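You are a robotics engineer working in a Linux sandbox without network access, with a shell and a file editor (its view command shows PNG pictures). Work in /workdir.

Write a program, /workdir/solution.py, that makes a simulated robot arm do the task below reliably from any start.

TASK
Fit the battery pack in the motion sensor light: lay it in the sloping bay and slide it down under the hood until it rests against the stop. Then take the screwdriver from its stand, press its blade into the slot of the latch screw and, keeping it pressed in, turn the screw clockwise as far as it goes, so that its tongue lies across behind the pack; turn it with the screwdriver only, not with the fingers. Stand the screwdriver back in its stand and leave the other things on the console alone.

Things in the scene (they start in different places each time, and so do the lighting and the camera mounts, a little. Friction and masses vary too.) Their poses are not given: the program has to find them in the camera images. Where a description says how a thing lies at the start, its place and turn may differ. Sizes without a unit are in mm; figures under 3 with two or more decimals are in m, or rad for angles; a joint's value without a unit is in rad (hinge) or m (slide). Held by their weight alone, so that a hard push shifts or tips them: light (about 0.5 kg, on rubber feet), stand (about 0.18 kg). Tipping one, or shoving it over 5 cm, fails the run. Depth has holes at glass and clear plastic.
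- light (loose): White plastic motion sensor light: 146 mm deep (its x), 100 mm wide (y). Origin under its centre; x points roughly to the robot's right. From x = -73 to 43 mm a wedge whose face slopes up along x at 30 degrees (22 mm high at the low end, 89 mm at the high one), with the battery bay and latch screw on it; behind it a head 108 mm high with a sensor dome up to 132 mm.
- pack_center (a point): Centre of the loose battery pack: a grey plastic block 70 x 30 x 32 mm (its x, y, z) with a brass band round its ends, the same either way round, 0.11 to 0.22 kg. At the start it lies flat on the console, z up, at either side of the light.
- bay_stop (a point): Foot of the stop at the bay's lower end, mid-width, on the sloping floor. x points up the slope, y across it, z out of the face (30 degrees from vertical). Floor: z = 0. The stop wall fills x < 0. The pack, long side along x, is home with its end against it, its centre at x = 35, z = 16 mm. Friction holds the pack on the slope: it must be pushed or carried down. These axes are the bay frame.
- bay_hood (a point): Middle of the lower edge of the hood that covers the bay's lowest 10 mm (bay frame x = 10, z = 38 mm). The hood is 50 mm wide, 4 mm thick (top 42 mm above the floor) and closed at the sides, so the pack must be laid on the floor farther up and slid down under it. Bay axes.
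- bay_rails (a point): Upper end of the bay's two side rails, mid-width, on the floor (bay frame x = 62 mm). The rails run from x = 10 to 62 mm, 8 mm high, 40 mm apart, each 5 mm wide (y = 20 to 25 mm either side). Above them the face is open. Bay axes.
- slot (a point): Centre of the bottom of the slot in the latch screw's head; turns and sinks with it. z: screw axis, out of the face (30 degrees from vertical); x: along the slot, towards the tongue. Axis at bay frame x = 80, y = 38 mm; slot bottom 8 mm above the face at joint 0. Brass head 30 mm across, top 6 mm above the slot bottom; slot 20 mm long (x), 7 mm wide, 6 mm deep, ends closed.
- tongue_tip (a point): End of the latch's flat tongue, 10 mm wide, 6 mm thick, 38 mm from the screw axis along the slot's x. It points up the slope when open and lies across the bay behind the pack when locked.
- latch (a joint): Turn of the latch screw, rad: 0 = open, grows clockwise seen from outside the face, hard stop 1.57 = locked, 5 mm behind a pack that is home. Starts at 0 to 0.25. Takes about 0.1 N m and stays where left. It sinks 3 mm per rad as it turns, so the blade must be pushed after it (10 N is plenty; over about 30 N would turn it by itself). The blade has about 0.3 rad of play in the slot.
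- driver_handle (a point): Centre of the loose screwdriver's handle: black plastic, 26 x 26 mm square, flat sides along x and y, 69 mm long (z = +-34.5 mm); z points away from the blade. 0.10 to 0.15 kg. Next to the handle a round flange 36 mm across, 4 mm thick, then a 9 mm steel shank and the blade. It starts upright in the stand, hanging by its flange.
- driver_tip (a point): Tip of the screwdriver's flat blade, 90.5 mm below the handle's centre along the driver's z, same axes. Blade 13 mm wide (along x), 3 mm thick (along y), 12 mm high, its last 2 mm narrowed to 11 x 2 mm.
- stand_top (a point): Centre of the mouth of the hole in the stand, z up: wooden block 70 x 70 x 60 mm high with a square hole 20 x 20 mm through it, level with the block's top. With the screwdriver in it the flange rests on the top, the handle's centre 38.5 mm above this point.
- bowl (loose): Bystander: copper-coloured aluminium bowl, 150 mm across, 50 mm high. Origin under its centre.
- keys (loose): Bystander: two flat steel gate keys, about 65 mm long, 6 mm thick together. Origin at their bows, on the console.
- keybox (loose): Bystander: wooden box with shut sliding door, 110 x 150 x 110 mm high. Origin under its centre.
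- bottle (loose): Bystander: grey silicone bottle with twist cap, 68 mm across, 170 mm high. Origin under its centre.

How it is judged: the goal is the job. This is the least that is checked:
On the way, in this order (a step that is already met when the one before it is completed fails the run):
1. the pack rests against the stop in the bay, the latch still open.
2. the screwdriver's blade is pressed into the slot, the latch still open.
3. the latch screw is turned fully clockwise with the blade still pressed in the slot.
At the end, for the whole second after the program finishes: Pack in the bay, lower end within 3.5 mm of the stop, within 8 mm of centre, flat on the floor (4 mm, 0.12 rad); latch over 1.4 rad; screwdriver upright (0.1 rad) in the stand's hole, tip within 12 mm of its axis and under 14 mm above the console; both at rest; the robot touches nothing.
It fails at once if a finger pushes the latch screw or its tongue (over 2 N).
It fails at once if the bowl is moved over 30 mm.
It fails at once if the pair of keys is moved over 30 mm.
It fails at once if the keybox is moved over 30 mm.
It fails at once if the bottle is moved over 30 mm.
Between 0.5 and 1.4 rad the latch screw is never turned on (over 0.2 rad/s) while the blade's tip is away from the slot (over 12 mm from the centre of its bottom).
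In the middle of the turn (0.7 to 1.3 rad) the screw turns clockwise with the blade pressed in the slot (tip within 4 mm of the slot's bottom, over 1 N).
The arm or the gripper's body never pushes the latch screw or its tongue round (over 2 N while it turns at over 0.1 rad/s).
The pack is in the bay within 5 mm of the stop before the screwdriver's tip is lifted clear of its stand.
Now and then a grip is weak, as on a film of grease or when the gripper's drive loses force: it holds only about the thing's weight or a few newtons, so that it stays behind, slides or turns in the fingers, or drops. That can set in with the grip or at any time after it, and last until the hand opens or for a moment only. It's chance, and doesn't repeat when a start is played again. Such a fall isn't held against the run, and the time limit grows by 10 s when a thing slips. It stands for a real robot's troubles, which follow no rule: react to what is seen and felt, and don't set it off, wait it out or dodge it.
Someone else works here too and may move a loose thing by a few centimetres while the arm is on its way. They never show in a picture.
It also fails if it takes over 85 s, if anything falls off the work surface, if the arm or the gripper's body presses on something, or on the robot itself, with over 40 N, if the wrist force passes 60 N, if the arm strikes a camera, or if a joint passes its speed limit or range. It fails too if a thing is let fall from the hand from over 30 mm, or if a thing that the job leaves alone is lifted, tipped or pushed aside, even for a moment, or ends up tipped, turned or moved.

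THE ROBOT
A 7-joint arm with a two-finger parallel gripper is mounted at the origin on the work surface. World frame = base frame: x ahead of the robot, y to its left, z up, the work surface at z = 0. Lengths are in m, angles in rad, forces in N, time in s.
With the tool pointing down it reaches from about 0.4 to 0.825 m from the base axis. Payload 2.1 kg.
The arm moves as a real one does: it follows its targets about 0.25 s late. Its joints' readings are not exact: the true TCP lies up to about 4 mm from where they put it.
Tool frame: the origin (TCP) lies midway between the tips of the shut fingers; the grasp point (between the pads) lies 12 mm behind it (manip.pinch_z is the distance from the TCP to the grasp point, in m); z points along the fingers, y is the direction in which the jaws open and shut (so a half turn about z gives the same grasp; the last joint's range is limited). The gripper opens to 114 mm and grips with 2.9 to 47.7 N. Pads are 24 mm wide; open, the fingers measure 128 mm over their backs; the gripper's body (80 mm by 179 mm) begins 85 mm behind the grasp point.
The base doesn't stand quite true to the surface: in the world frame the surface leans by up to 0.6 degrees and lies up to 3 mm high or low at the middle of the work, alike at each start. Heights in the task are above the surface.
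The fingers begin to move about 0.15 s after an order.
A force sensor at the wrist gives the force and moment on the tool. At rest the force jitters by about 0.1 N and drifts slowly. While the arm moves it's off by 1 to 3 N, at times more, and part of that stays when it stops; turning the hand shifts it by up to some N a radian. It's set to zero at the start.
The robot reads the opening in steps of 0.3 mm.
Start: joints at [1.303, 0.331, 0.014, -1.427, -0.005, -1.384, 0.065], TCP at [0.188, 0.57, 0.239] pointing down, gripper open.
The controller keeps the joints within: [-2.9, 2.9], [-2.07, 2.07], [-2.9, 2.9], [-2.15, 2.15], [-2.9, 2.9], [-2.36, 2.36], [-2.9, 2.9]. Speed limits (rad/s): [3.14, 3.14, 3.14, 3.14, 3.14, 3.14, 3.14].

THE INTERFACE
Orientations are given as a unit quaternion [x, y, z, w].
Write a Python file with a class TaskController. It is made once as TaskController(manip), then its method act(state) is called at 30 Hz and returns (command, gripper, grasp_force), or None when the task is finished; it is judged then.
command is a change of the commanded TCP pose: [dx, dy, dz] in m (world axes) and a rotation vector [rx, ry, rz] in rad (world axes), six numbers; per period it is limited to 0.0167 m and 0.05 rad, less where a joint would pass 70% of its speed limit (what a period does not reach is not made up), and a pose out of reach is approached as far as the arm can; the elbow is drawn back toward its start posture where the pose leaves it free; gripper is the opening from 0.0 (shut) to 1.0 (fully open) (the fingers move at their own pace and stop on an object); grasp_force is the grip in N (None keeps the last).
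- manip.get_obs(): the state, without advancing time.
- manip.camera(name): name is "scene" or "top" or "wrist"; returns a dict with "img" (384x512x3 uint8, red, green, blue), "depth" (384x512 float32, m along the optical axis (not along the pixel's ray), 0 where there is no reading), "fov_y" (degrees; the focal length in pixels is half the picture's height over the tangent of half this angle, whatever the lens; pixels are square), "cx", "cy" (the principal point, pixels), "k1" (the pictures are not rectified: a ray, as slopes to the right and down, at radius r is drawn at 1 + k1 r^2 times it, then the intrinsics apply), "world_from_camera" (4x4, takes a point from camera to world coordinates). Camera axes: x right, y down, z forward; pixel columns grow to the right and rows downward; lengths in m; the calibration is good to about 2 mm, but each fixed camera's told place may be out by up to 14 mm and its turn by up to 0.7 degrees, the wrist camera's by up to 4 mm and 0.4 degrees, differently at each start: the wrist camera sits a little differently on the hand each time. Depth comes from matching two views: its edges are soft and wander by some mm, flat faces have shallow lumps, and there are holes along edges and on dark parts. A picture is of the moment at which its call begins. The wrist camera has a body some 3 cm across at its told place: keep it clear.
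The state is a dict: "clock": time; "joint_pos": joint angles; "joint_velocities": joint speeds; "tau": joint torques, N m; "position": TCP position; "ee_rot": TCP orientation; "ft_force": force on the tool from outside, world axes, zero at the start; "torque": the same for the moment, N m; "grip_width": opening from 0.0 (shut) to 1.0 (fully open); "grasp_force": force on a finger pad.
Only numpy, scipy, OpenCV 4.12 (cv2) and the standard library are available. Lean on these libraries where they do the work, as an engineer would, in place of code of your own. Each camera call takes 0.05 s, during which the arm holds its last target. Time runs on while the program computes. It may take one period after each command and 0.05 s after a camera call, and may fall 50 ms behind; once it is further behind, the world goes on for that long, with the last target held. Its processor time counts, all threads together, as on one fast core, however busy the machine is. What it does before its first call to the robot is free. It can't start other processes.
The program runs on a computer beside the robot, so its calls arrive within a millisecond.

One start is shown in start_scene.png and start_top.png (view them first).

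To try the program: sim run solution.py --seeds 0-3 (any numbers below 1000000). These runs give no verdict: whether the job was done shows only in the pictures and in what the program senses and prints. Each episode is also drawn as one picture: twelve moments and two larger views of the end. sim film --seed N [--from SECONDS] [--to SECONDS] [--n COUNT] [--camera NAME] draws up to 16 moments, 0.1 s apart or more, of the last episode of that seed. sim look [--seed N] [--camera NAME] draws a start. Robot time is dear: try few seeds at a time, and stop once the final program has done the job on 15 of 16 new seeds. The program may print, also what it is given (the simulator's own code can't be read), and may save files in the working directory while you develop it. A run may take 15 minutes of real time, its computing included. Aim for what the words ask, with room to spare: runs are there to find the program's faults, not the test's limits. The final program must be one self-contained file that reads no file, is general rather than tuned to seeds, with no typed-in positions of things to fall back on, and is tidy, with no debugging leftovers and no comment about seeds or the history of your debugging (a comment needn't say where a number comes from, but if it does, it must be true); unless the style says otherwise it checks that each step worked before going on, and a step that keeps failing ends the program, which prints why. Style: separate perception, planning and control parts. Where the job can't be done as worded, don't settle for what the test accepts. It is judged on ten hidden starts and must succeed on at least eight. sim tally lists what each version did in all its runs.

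View /workdir/start_scene.png

View /workdir/start_top.png

```bash
cd /workdir; ls -la; sim --help; sim run --help; nproc; python3 -c "import scipy, cv2, numpy; print(scipy.__version__, cv2.__version__, numpy.__version__)"; python3 -c "import matplotlib"
```

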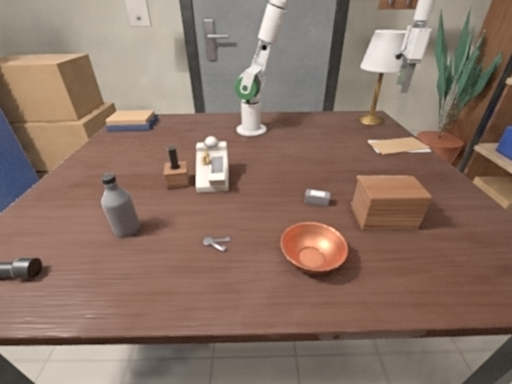

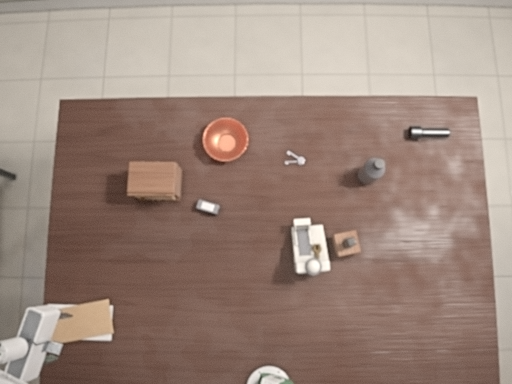

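```text
total 492
drwxr-xr-x  3 agent agent   4096 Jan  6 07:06 .
drwxr-xr-x 23 root  root    4096 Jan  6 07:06 ..
drwxr-xr-x  2 agent agent   4096 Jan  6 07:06 pics
-rw-r--r--  1 agent agent 243808 Jan  1  1970 start_scene.png
-rw-r--r--  1 agent agent 243194 Jan  1  1970 start_top.png
usage: sim [-h] {run,look,film,tally} ...

positional arguments:
  {run,look,film,tally}

options:
  -h, --help            show this help message and exit
usage: sim run [-h] [--seeds SEEDS] [--film] program

positional arguments:
  program

options:
  -h, --help     show this help message and exit
  --seeds SEEDS
  --film
4
1.16.1 4.12.0 2.3.5
Traceback (most recent call last):
  File "<string>", line 1, in <module>
    import matplotlib
ModuleNotFoundError: No module named 'matplotlib'
```

```bash
cd /workdir; sim look --help; sim film --help; for s in 0 1 2 3 4 5 6 7; do sim look --seed $s --camera top; done; sim look --seed 0 --camera wrist; ls pics
```

```text
usage: sim look [-h] [--seed SEED] [--camera CAMERA]

options:
  -h, --help       show this help message and exit
  --seed SEED
  --camera CAMERA
usage: sim film [-h] [--seed SEED] [--from START] [--to STOP] [--n N]
                [--camera CAMERA]

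options:
  -h, --help       show this help message and exit
  --seed SEED
  --from START
  --to STOP
  --n N
  --camera CAMERA
picture: /workdir/pics/look_1.png
picture: /workdir/pics/look_2.png
picture: /workdir/pics/look_3.png
picture: /workdir/pics/look_4.png
picture: /workdir/pics/look_5.png
picture: /workdir/pics/look_6.png
picture: /workdir/pics/look_7.png
picture: /workdir/pics/look_8.png
picture: /workdir/pics/look_9.png
look_1.png
look_2.png
look_3.png
look_4.png
look_5.png
look_6.png
look_7.png
look_8.png
look_9.png
```

```bash
cd /workdir; python3 -c "
import cv2,numpy as np
im=[cv2.imread(f'pics/look_{i}.png') for i in range(1,10)]
print([i.shape for i in im])
im=[cv2.resize(i,(512,384)) for i in im]
cv2.imwrite('m.png',np.vstack([np.hstack(im[i:i+3]) for i in (0,3,6)]))"
```

View /workdir/m.png

```text
[(384, 512, 3), (384, 512, 3), (384, 512, 3), (384, 512, 3), (384, 512, 3), (384, 512, 3), (384, 512, 3), (384, 512, 3), (384, 512, 3)]
```

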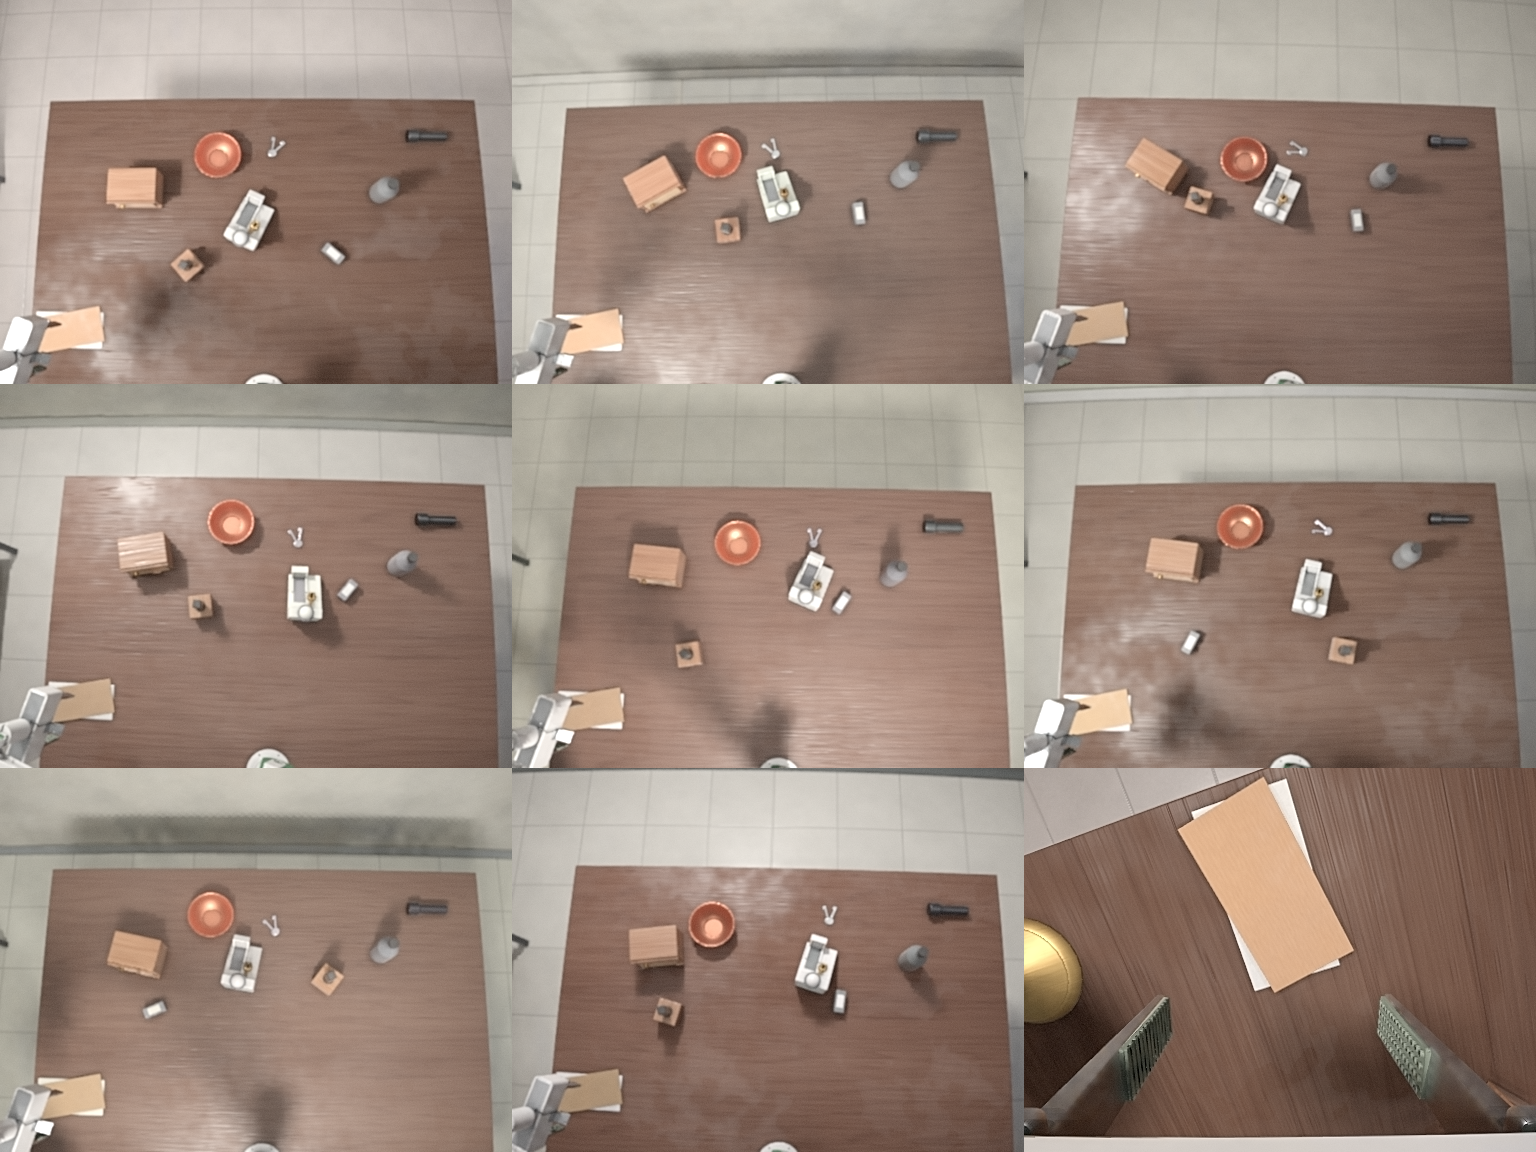

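```bash
mkdir -p /workdir/dev /workdir/data; cd /workdir; cat > dev/grab.py <<'E'
import numpy as np, pickle, time, os
class TaskController:
    def __init__(s, manip): s.m=manip
    def act(s, st):
        d={n:s.m.camera(n) for n in ("top","scene","wrist")}
        d['st']=st
        i=len([f for f in os.listdir('data') if f.startswith('start')])
        pickle.dump(d,open(f'data/start_{time.time_ns()}.pkl','wb'))
        np.set_printoptions(precision=4,suppress=True)
        print(st, s.m.pinch_z)
        for n in ("top","scene","wrist"):
            print(n,{k:v for k,v in d[n].items() if k not in('img','depth')})
        return None
E
time sim run dev/grab.py --seeds 0-1; ls data
```

```text
seed 0: ran (1.45 s)
  peaks (forces smoothed over 0.04 s; joint_speed as a share of its limit): {'wrist_N': 0.04, 'joint_speed': 0.0}
  printed:
    {'clock': 0.0, 'joint_pos': array([ 1.3028,  0.3348,  0.0174, -1.4273, -0.0045, -1.3803,  0.0664]), 'joint_velocities': array([-0.0037, -0.0014, -0.0029,  0.0004, -0.0037,  0.0048,  0.0008]), 'tau': array([  0.0182, -19.1141,  -0.8419,  12.5317,  -0.5869,  -0.009 ,
             0.0062]), 'position': array([0.1868, 0.5717, 0.2359]), 'ee_rot': array([ 0.8099,  0.5866, -0.0007, -0.0002]), 'ft_force': array([0., 0., 0.]), 'torque': array([-0.0032, -0.0021, -0.0048]), 'grasp_force': 0.0, 'grip_width': 1.0011097410604193} 0.0115
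    top {'fov_y': 46.853632618000596, 'cx': 261.5248314648196, 'cy': 190.4173022595612, 'k1': -0.09166011382705348, 'world_from_camera': array([[-0.013 , -0.9833,  0.1814,  0.3914],
           [-0.9999,  0.0113, -0.0101,  0.0192],
           [ 0.0079, -0.1815, -0.9834,  1.4385],
           [ 0.    ,  0.    ,  0.    ,  1.    ]])}
    scene {'fov_y': 70.9378911263677, 'cx': 255.89334710547757, 'cy': 191.1799778910231, 'k1': -0.012491290658019292, 'world_from_camera': array([[ 0.0443,  0.5906, -0.8058,  1.2227],
           [ 0.999 , -0.0234,  0.0378, -0.0092],
           [ 0.0035, -0.8066, -0.591 ,  0.5239],
           [ 0.    ,  0.    ,  0.    ,  1.    ]])}
    wrist {'fov_y': 57.81460561750019, 'cx': 249.72119522910725, 'cy': 191.8472336188258, 'k1': -0.0262118576277332, 'world_from_camera': array([[ 0.9502, -0.3012, -0.0802,  0.2109],
           [-0.3117, -0.919 , -0.2414,  0.6431],
           [-0.001 ,  0.2543, -0.9671,  0.415 ],
           [ 0.    ,  0.    ,  0.    ,  1.    ]])}
seed 1: ran (1.45 s)
  peaks (forces smoothed over 0.04 s; joint_speed as a share of its limit): {'wrist_N': 0.04, 'joint_speed': 0.0}
  printed:
    {'clock': 0.0, 'joint_pos': array([ 1.3028,  0.3348,  0.0174, -1.4273, -0.0045, -1.3803,  0.0664]), 'joint_velocities': array([-0.0033, -0.0002,  0.0034,  0.0032, -0.0033,  0.0023,  0.0017]), 'tau': array([  0.0191, -19.1074,  -0.8387,  12.5396,  -0.581 ,  -0.0065,
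             0.006 ]), 'position': array([0.1868, 0.5717, 0.2359]), 'ee_rot': array([ 0.8099,  0.5866, -0.0007, -0.0002]), 'ft_force': array([0., 0., 0.]), 'torque': array([ 0.0048, -0.0109,  0.0032]), 'grasp_force': 0.0, 'grip_width': 1.0011097410604193} 0.0115
    top {'fov_y': 46.853632618000596, 'cx': 261.5248314648196, 'cy': 190.4173022595612, 'k1': -0.09166011382705348, 'world_from_camera': array([[-0.0196, -0.9818,  0.1888,  0.364 ],
           [-0.9998,  0.0198, -0.0006,  0.0329],
           [-0.0031, -0.1887, -0.982 ,  1.4531],
           [ 0.    ,  0.    ,  0.    ,  1.    ]])}
    scene {'fov_y': 70.9378911263677, 'cx': 255.89334710547757, 'cy': 191.1799778910231, 'k1': -0.012491290658019292, 'world_from_camera': array([[ 0.0902,  0.5607, -0.8231,  1.2289],
           [ 0.9959, -0.0473,  0.0769, -0.0286],
           [ 0.0042, -0.8267, -0.5627,  0.478 ],
           [ 0.    ,  0.    ,  0.    ,  1.    ]])}
    wrist {'fov_y': 57.81460561750019, 'cx': 249.72119522910725, 'cy': 191.8472336188258, 'k1': -0.0262118576277332, 'world_from_camera': array([[ 0.9502, -0.3012, -0.0802,  0.2109],
           [-0.3117, -0.919 , -0.2414,  0.6431],
           [-0.001 ,  0.2543, -0.9671,  0.415 ],
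           [ 0.    ,  0.    ,  0.    ,  1.    ]])}
2 run
start_1799219300322145017.pkl
start_1799219300390714866.pkl

real	0m2.895s
user	0m0.022s
sys	0m0.011s
```

```bash
cd /workdir; cat > dev/u.py <<'E'
import numpy as np, cv2, pickle, glob
np.set_printoptions(precision=4,suppress=True,linewidth=160)
def cloud(c):
    h,w=c['depth'].shape; f=h/2/np.tan(np.radians(c['fov_y'])/2)
    u,v=np.meshgrid(np.arange(w),np.arange(h))
    x=(u-c['cx'])/f;y=(v-c['cy'])/f; a,b=x.copy(),y.copy()
    for _ in range(8):
        s=1+c['k1']*(a*a+b*b);a=x/s;b=y/s
    P=np.dstack([a,b,np.ones_like(a)])*c['depth'][...,None]
    T=c['world_from_camera']; return P@T[:3,:3].T+T[:3,3]
def hm(c,lo=-.01,hi=.15):
    P=cloud(c); im=cv2.applyColorMap(np.uint8(np.clip((P[...,2]-lo)/(hi-lo),0,1)*255),cv2.COLORMAP_TURBO); im[c['depth']==0]=0; return im
E
python3 -c "
import sys; sys.path.insert(0,'dev')
from u import *
d=pickle.load(open(sorted(glob.glob('data/start*'))[0],'rb'))
cv2.imwrite('m.png',np.vstack([np.hstack([d[n]['img'][...,::-1] for n in ('top','scene','wrist')]),np.hstack([hm(d[n],-.02,.15 if n!='wrist' else .35) for n in ('top','scene','wrist')])]))
P=cloud(d['top'])
for u,v in [(248,220),(186,264),(333,253),(100,150),(400,300),(400,160),(150,330)]: print(P[v,u])
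"
```

View /workdir/m.png

```text
[0.5513 0.0483 0.0676]
[0.4165 0.2295 0.1291]
[ 0.4468 -0.2182  0.0355]
[0.8008 0.5485 0.0059]
[ 0.2945 -0.4323  0.0104]
[0.3914 0.0192 1.4385]
[0.2137 0.36   0.0107]
```

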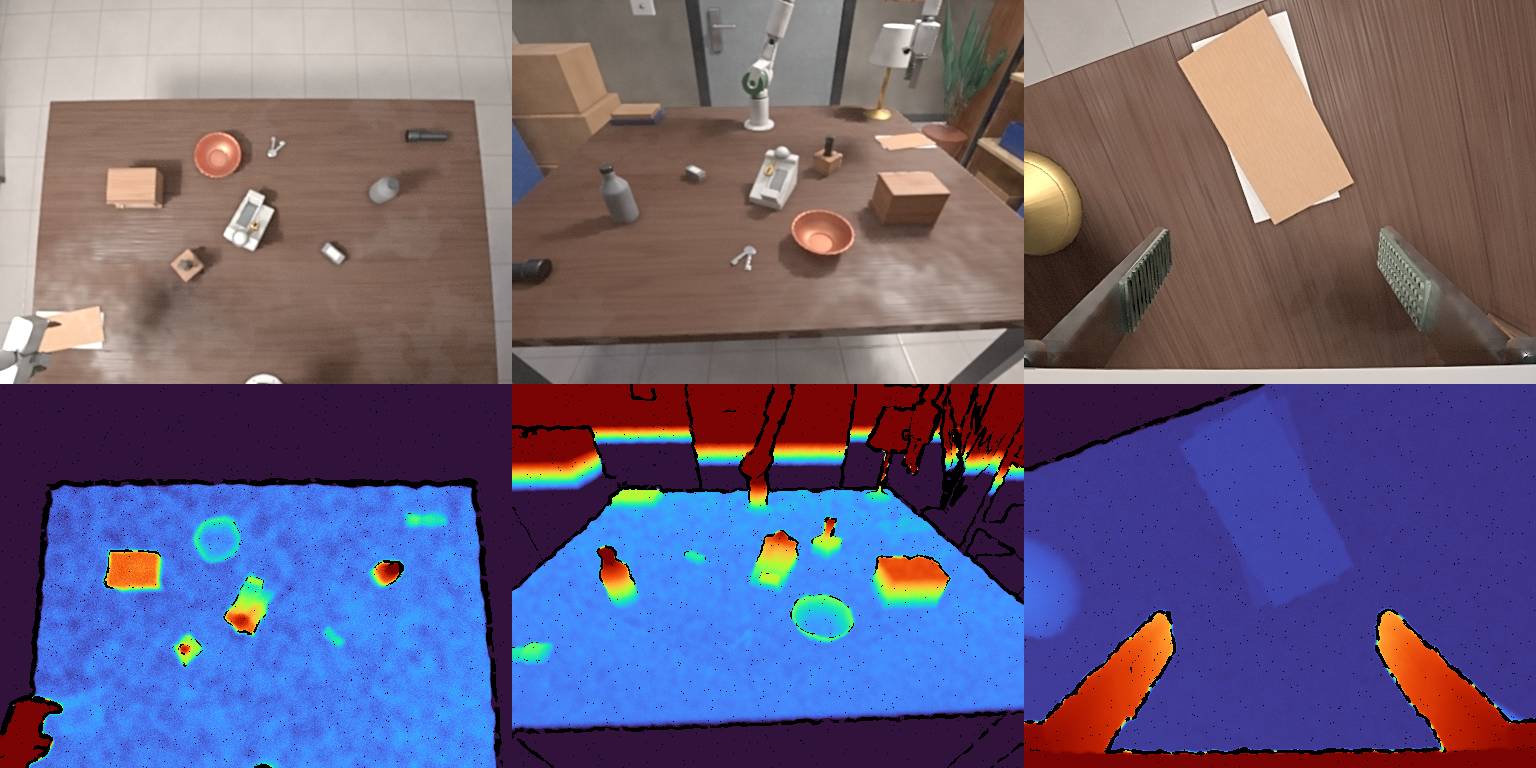

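```bash
cd /workdir; cat > dev/explore.py <<'E'
import numpy as np, pickle
from scipy.spatial.transform import Rotation as Ro
def down(yaw,tilt=0,roll=0):
    return Ro.from_euler('z',yaw)*Ro.from_euler('y',tilt)*Ro.from_euler('x',np.pi+roll)
class TaskController:
    def __init__(s, manip): s.m=manip; s.g=None; s.log=[]; s.pics=[]; s.w=1.
    def move(s,p,R,T=None):
        p=np.array(p,float);dp=p-s.p; dr=(R*s.R.inv()).as_rotvec()
        T=T or max(np.linalg.norm(dp)/.2,np.linalg.norm(dr)/.7,.4); n=int(T*30)
        u=np.linspace(0,1,n+1); u=u*u*(3-2*u)
        for d in np.diff(u):
            s.p=s.p+dp*d; s.R=Ro.from_rotvec(dr*d)*s.R
            yield np.r_[dp*d,dr*d]
        for _ in range(22): yield np.zeros(6)
        print(round(s.st['clock'],2),'err',(s.st['position']-s.p).round(4),(Ro.from_quat(s.st['ee_rot'])*s.R.inv()).as_rotvec().round(4),s.st['joint_pos'].round(2),s.st['ft_force'].round(2))
        s.pics.append((s.st,s.m.camera('wrist')))
    def run(s):
        s.p=s.st['position'].copy(); s.R=Ro.from_quat(s.st['ee_rot'])
        yield from s.move([.40,.22,.22],down(.5))
        yield from s.move([.415,.229,.15],down(.75))
        yield from s.move([.45,.22,.25],down(.5))
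        yield from s.move([.55,.04,.22],down(0))
        yield from s.move([.58,.03,.16],down(-.45,.52))
        s.w=0.
        yield from s.move([.58,.03,.13],down(-.45,.52))
        yield from s.move([.62,.02,.22],down(-.45,.52))
        s.w=.3
        yield from s.move([.62,.02,.22],down(-.45,.52)*Ro.from_euler('z',1.57))
        yield from s.move([.62,.02,.22],down(-.45,.52)*Ro.from_euler('z',0))
        yield from s.move([.62,.02,.22],down(-.45,.52)*Ro.from_euler('z',-1.57))
        s.w=.6
        yield from s.move([.45,-.2,.2],down(-.5))
        yield from s.move([.445,-.218,.10],down(-.5))
        yield from s.move([.445,-.218,.2],down(-.5,-.3,.3))
        pickle.dump((s.log,s.pics),open('data/explore.pkl','wb'))
    def act(s, st):
        s.st=st
        if s.g is None: s.g=s.run()
        c=next(s.g,None)
        if c is None: return None
        s.log.append((st,s.p.copy(),s.R.as_quat(),s.w))
        return c,s.w,20.
E
time sim run dev/explore.py --seeds 0
python3 -c "
import sys; sys.path.insert(0,'dev')
from u import *
log,pics=pickle.load(open('data/explore.pkl','rb'))
im=[c['img'][...,::-1] for s,c in pics][:12]
cv2.imwrite('m.png',np.vstack([np.hstack(im[i:i+3]) for i in (0,3,6,9)]))
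im=[hm(c) for s,c in pics][:12]
cv2.imwrite('m2.png',np.vstack([np.hstack(im[i:i+3]) for i in (0,3,6,9)]))"
```

View /workdir/m.png

View /workdir/m2.png

```text
seed 0: ran (27.48 s)
  peaks (forces smoothed over 0.04 s; joint_speed as a share of its limit): {'wrist_N': 1.79, 'joint_speed': 0.33}
  printed:
    2.77 err [ 0.0012 -0.0017  0.002 ] [-0.0014 -0.0005 -0.0011] [ 0.84  0.09 -0.27 -1.77  0.02 -1.29  0.06] [ 0.63  0.25 -0.29]
    3.95 err [ 0.0013 -0.0018  0.0028] [ 0.0002 -0.0016 -0.0009] [ 0.75  0.17 -0.19 -1.85  0.03 -1.13 -0.2 ] [ 0.24  0.06 -0.07]
    5.23 err [ 0.0011 -0.0019  0.0023] [-0.0008 -0.001  -0.0022] [ 0.67  0.15 -0.17 -1.63  0.02 -1.36  0.01] [ 0.41 -0.5   0.02]
    7.05 err [ 0.0025 -0.0013  0.0022] [-0.0016 -0.0007 -0.0008] [ 0.31  0.28 -0.22 -1.54  0.06 -1.32  0.09] [ 0.51 -0.74  0.18]
    8.8 err [ 0.0021 -0.0015  0.0022] [-0.0017 -0.0003 -0.0006] [ 0.    0.69 -0.03 -1.14  0.23 -1.78  0.42] [ 0.55 -0.8  -0.37]
    9.98 err [ 0.0012 -0.0028  0.0017] [-0.0045  0.0014 -0.    ] [-0.04  0.7   0.05 -1.19  0.19 -1.72  0.44] [ 0.07 -0.61 -0.37]
    11.23 err [ 0.0011 -0.0018  0.0024] [-0.0022  0.0004 -0.0007] [-0.09  0.73  0.14 -0.92  0.15 -1.96  0.51] [ 0.31 -0.54 -0.61]
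    14.25 err [ 0.0015 -0.0019  0.0023] [-0.001   0.0022 -0.0009] [-0.04  0.75  0.04 -0.9   0.2  -1.97  2.05] [-0.53 -1.27  0.11]
    17.27 err [ 0.0011 -0.0019  0.0033] [-0.0024 -0.0015 -0.0006] [-0.19  0.71  0.34 -0.96  0.05 -1.95  0.58] [ 0.43 -0.85 -0.33]
    20.28 err [ 0.001  -0.0019  0.0024] [-0.0006 -0.0004 -0.0018] [-0.24  0.71  0.43 -0.98  0.02 -1.94 -0.96] [-0.07 -0.13  0.23]
    23.47 err [ 0.0013 -0.0018  0.0027] [-0.0012 -0.0003 -0.0023] [-0.24  0.15 -0.12 -1.74  0.02 -1.25  0.14] [ 0.48 -0.8   0.01]
    24.75 err [ 0.0013 -0.002   0.003 ] [-0.0013 -0.0009 -0.0022] [-0.29  0.25 -0.11 -1.86  0.03 -1.03  0.09] [ 0.12 -0.82  0.12]
    26.13 err [ 0.0006 -0.0023  0.0022] [-0.0011  0.0016 -0.0017] [-0.45  0.   -0.16 -1.94  0.4  -0.98 -0.34] [ 0.48 -0.94 -0.02]
seed 0 drawn, picture: /workdir/pics/film_3_0.png
1 run

real	0m22.440s
user	0m0.024s
sys	0m0.004s
```

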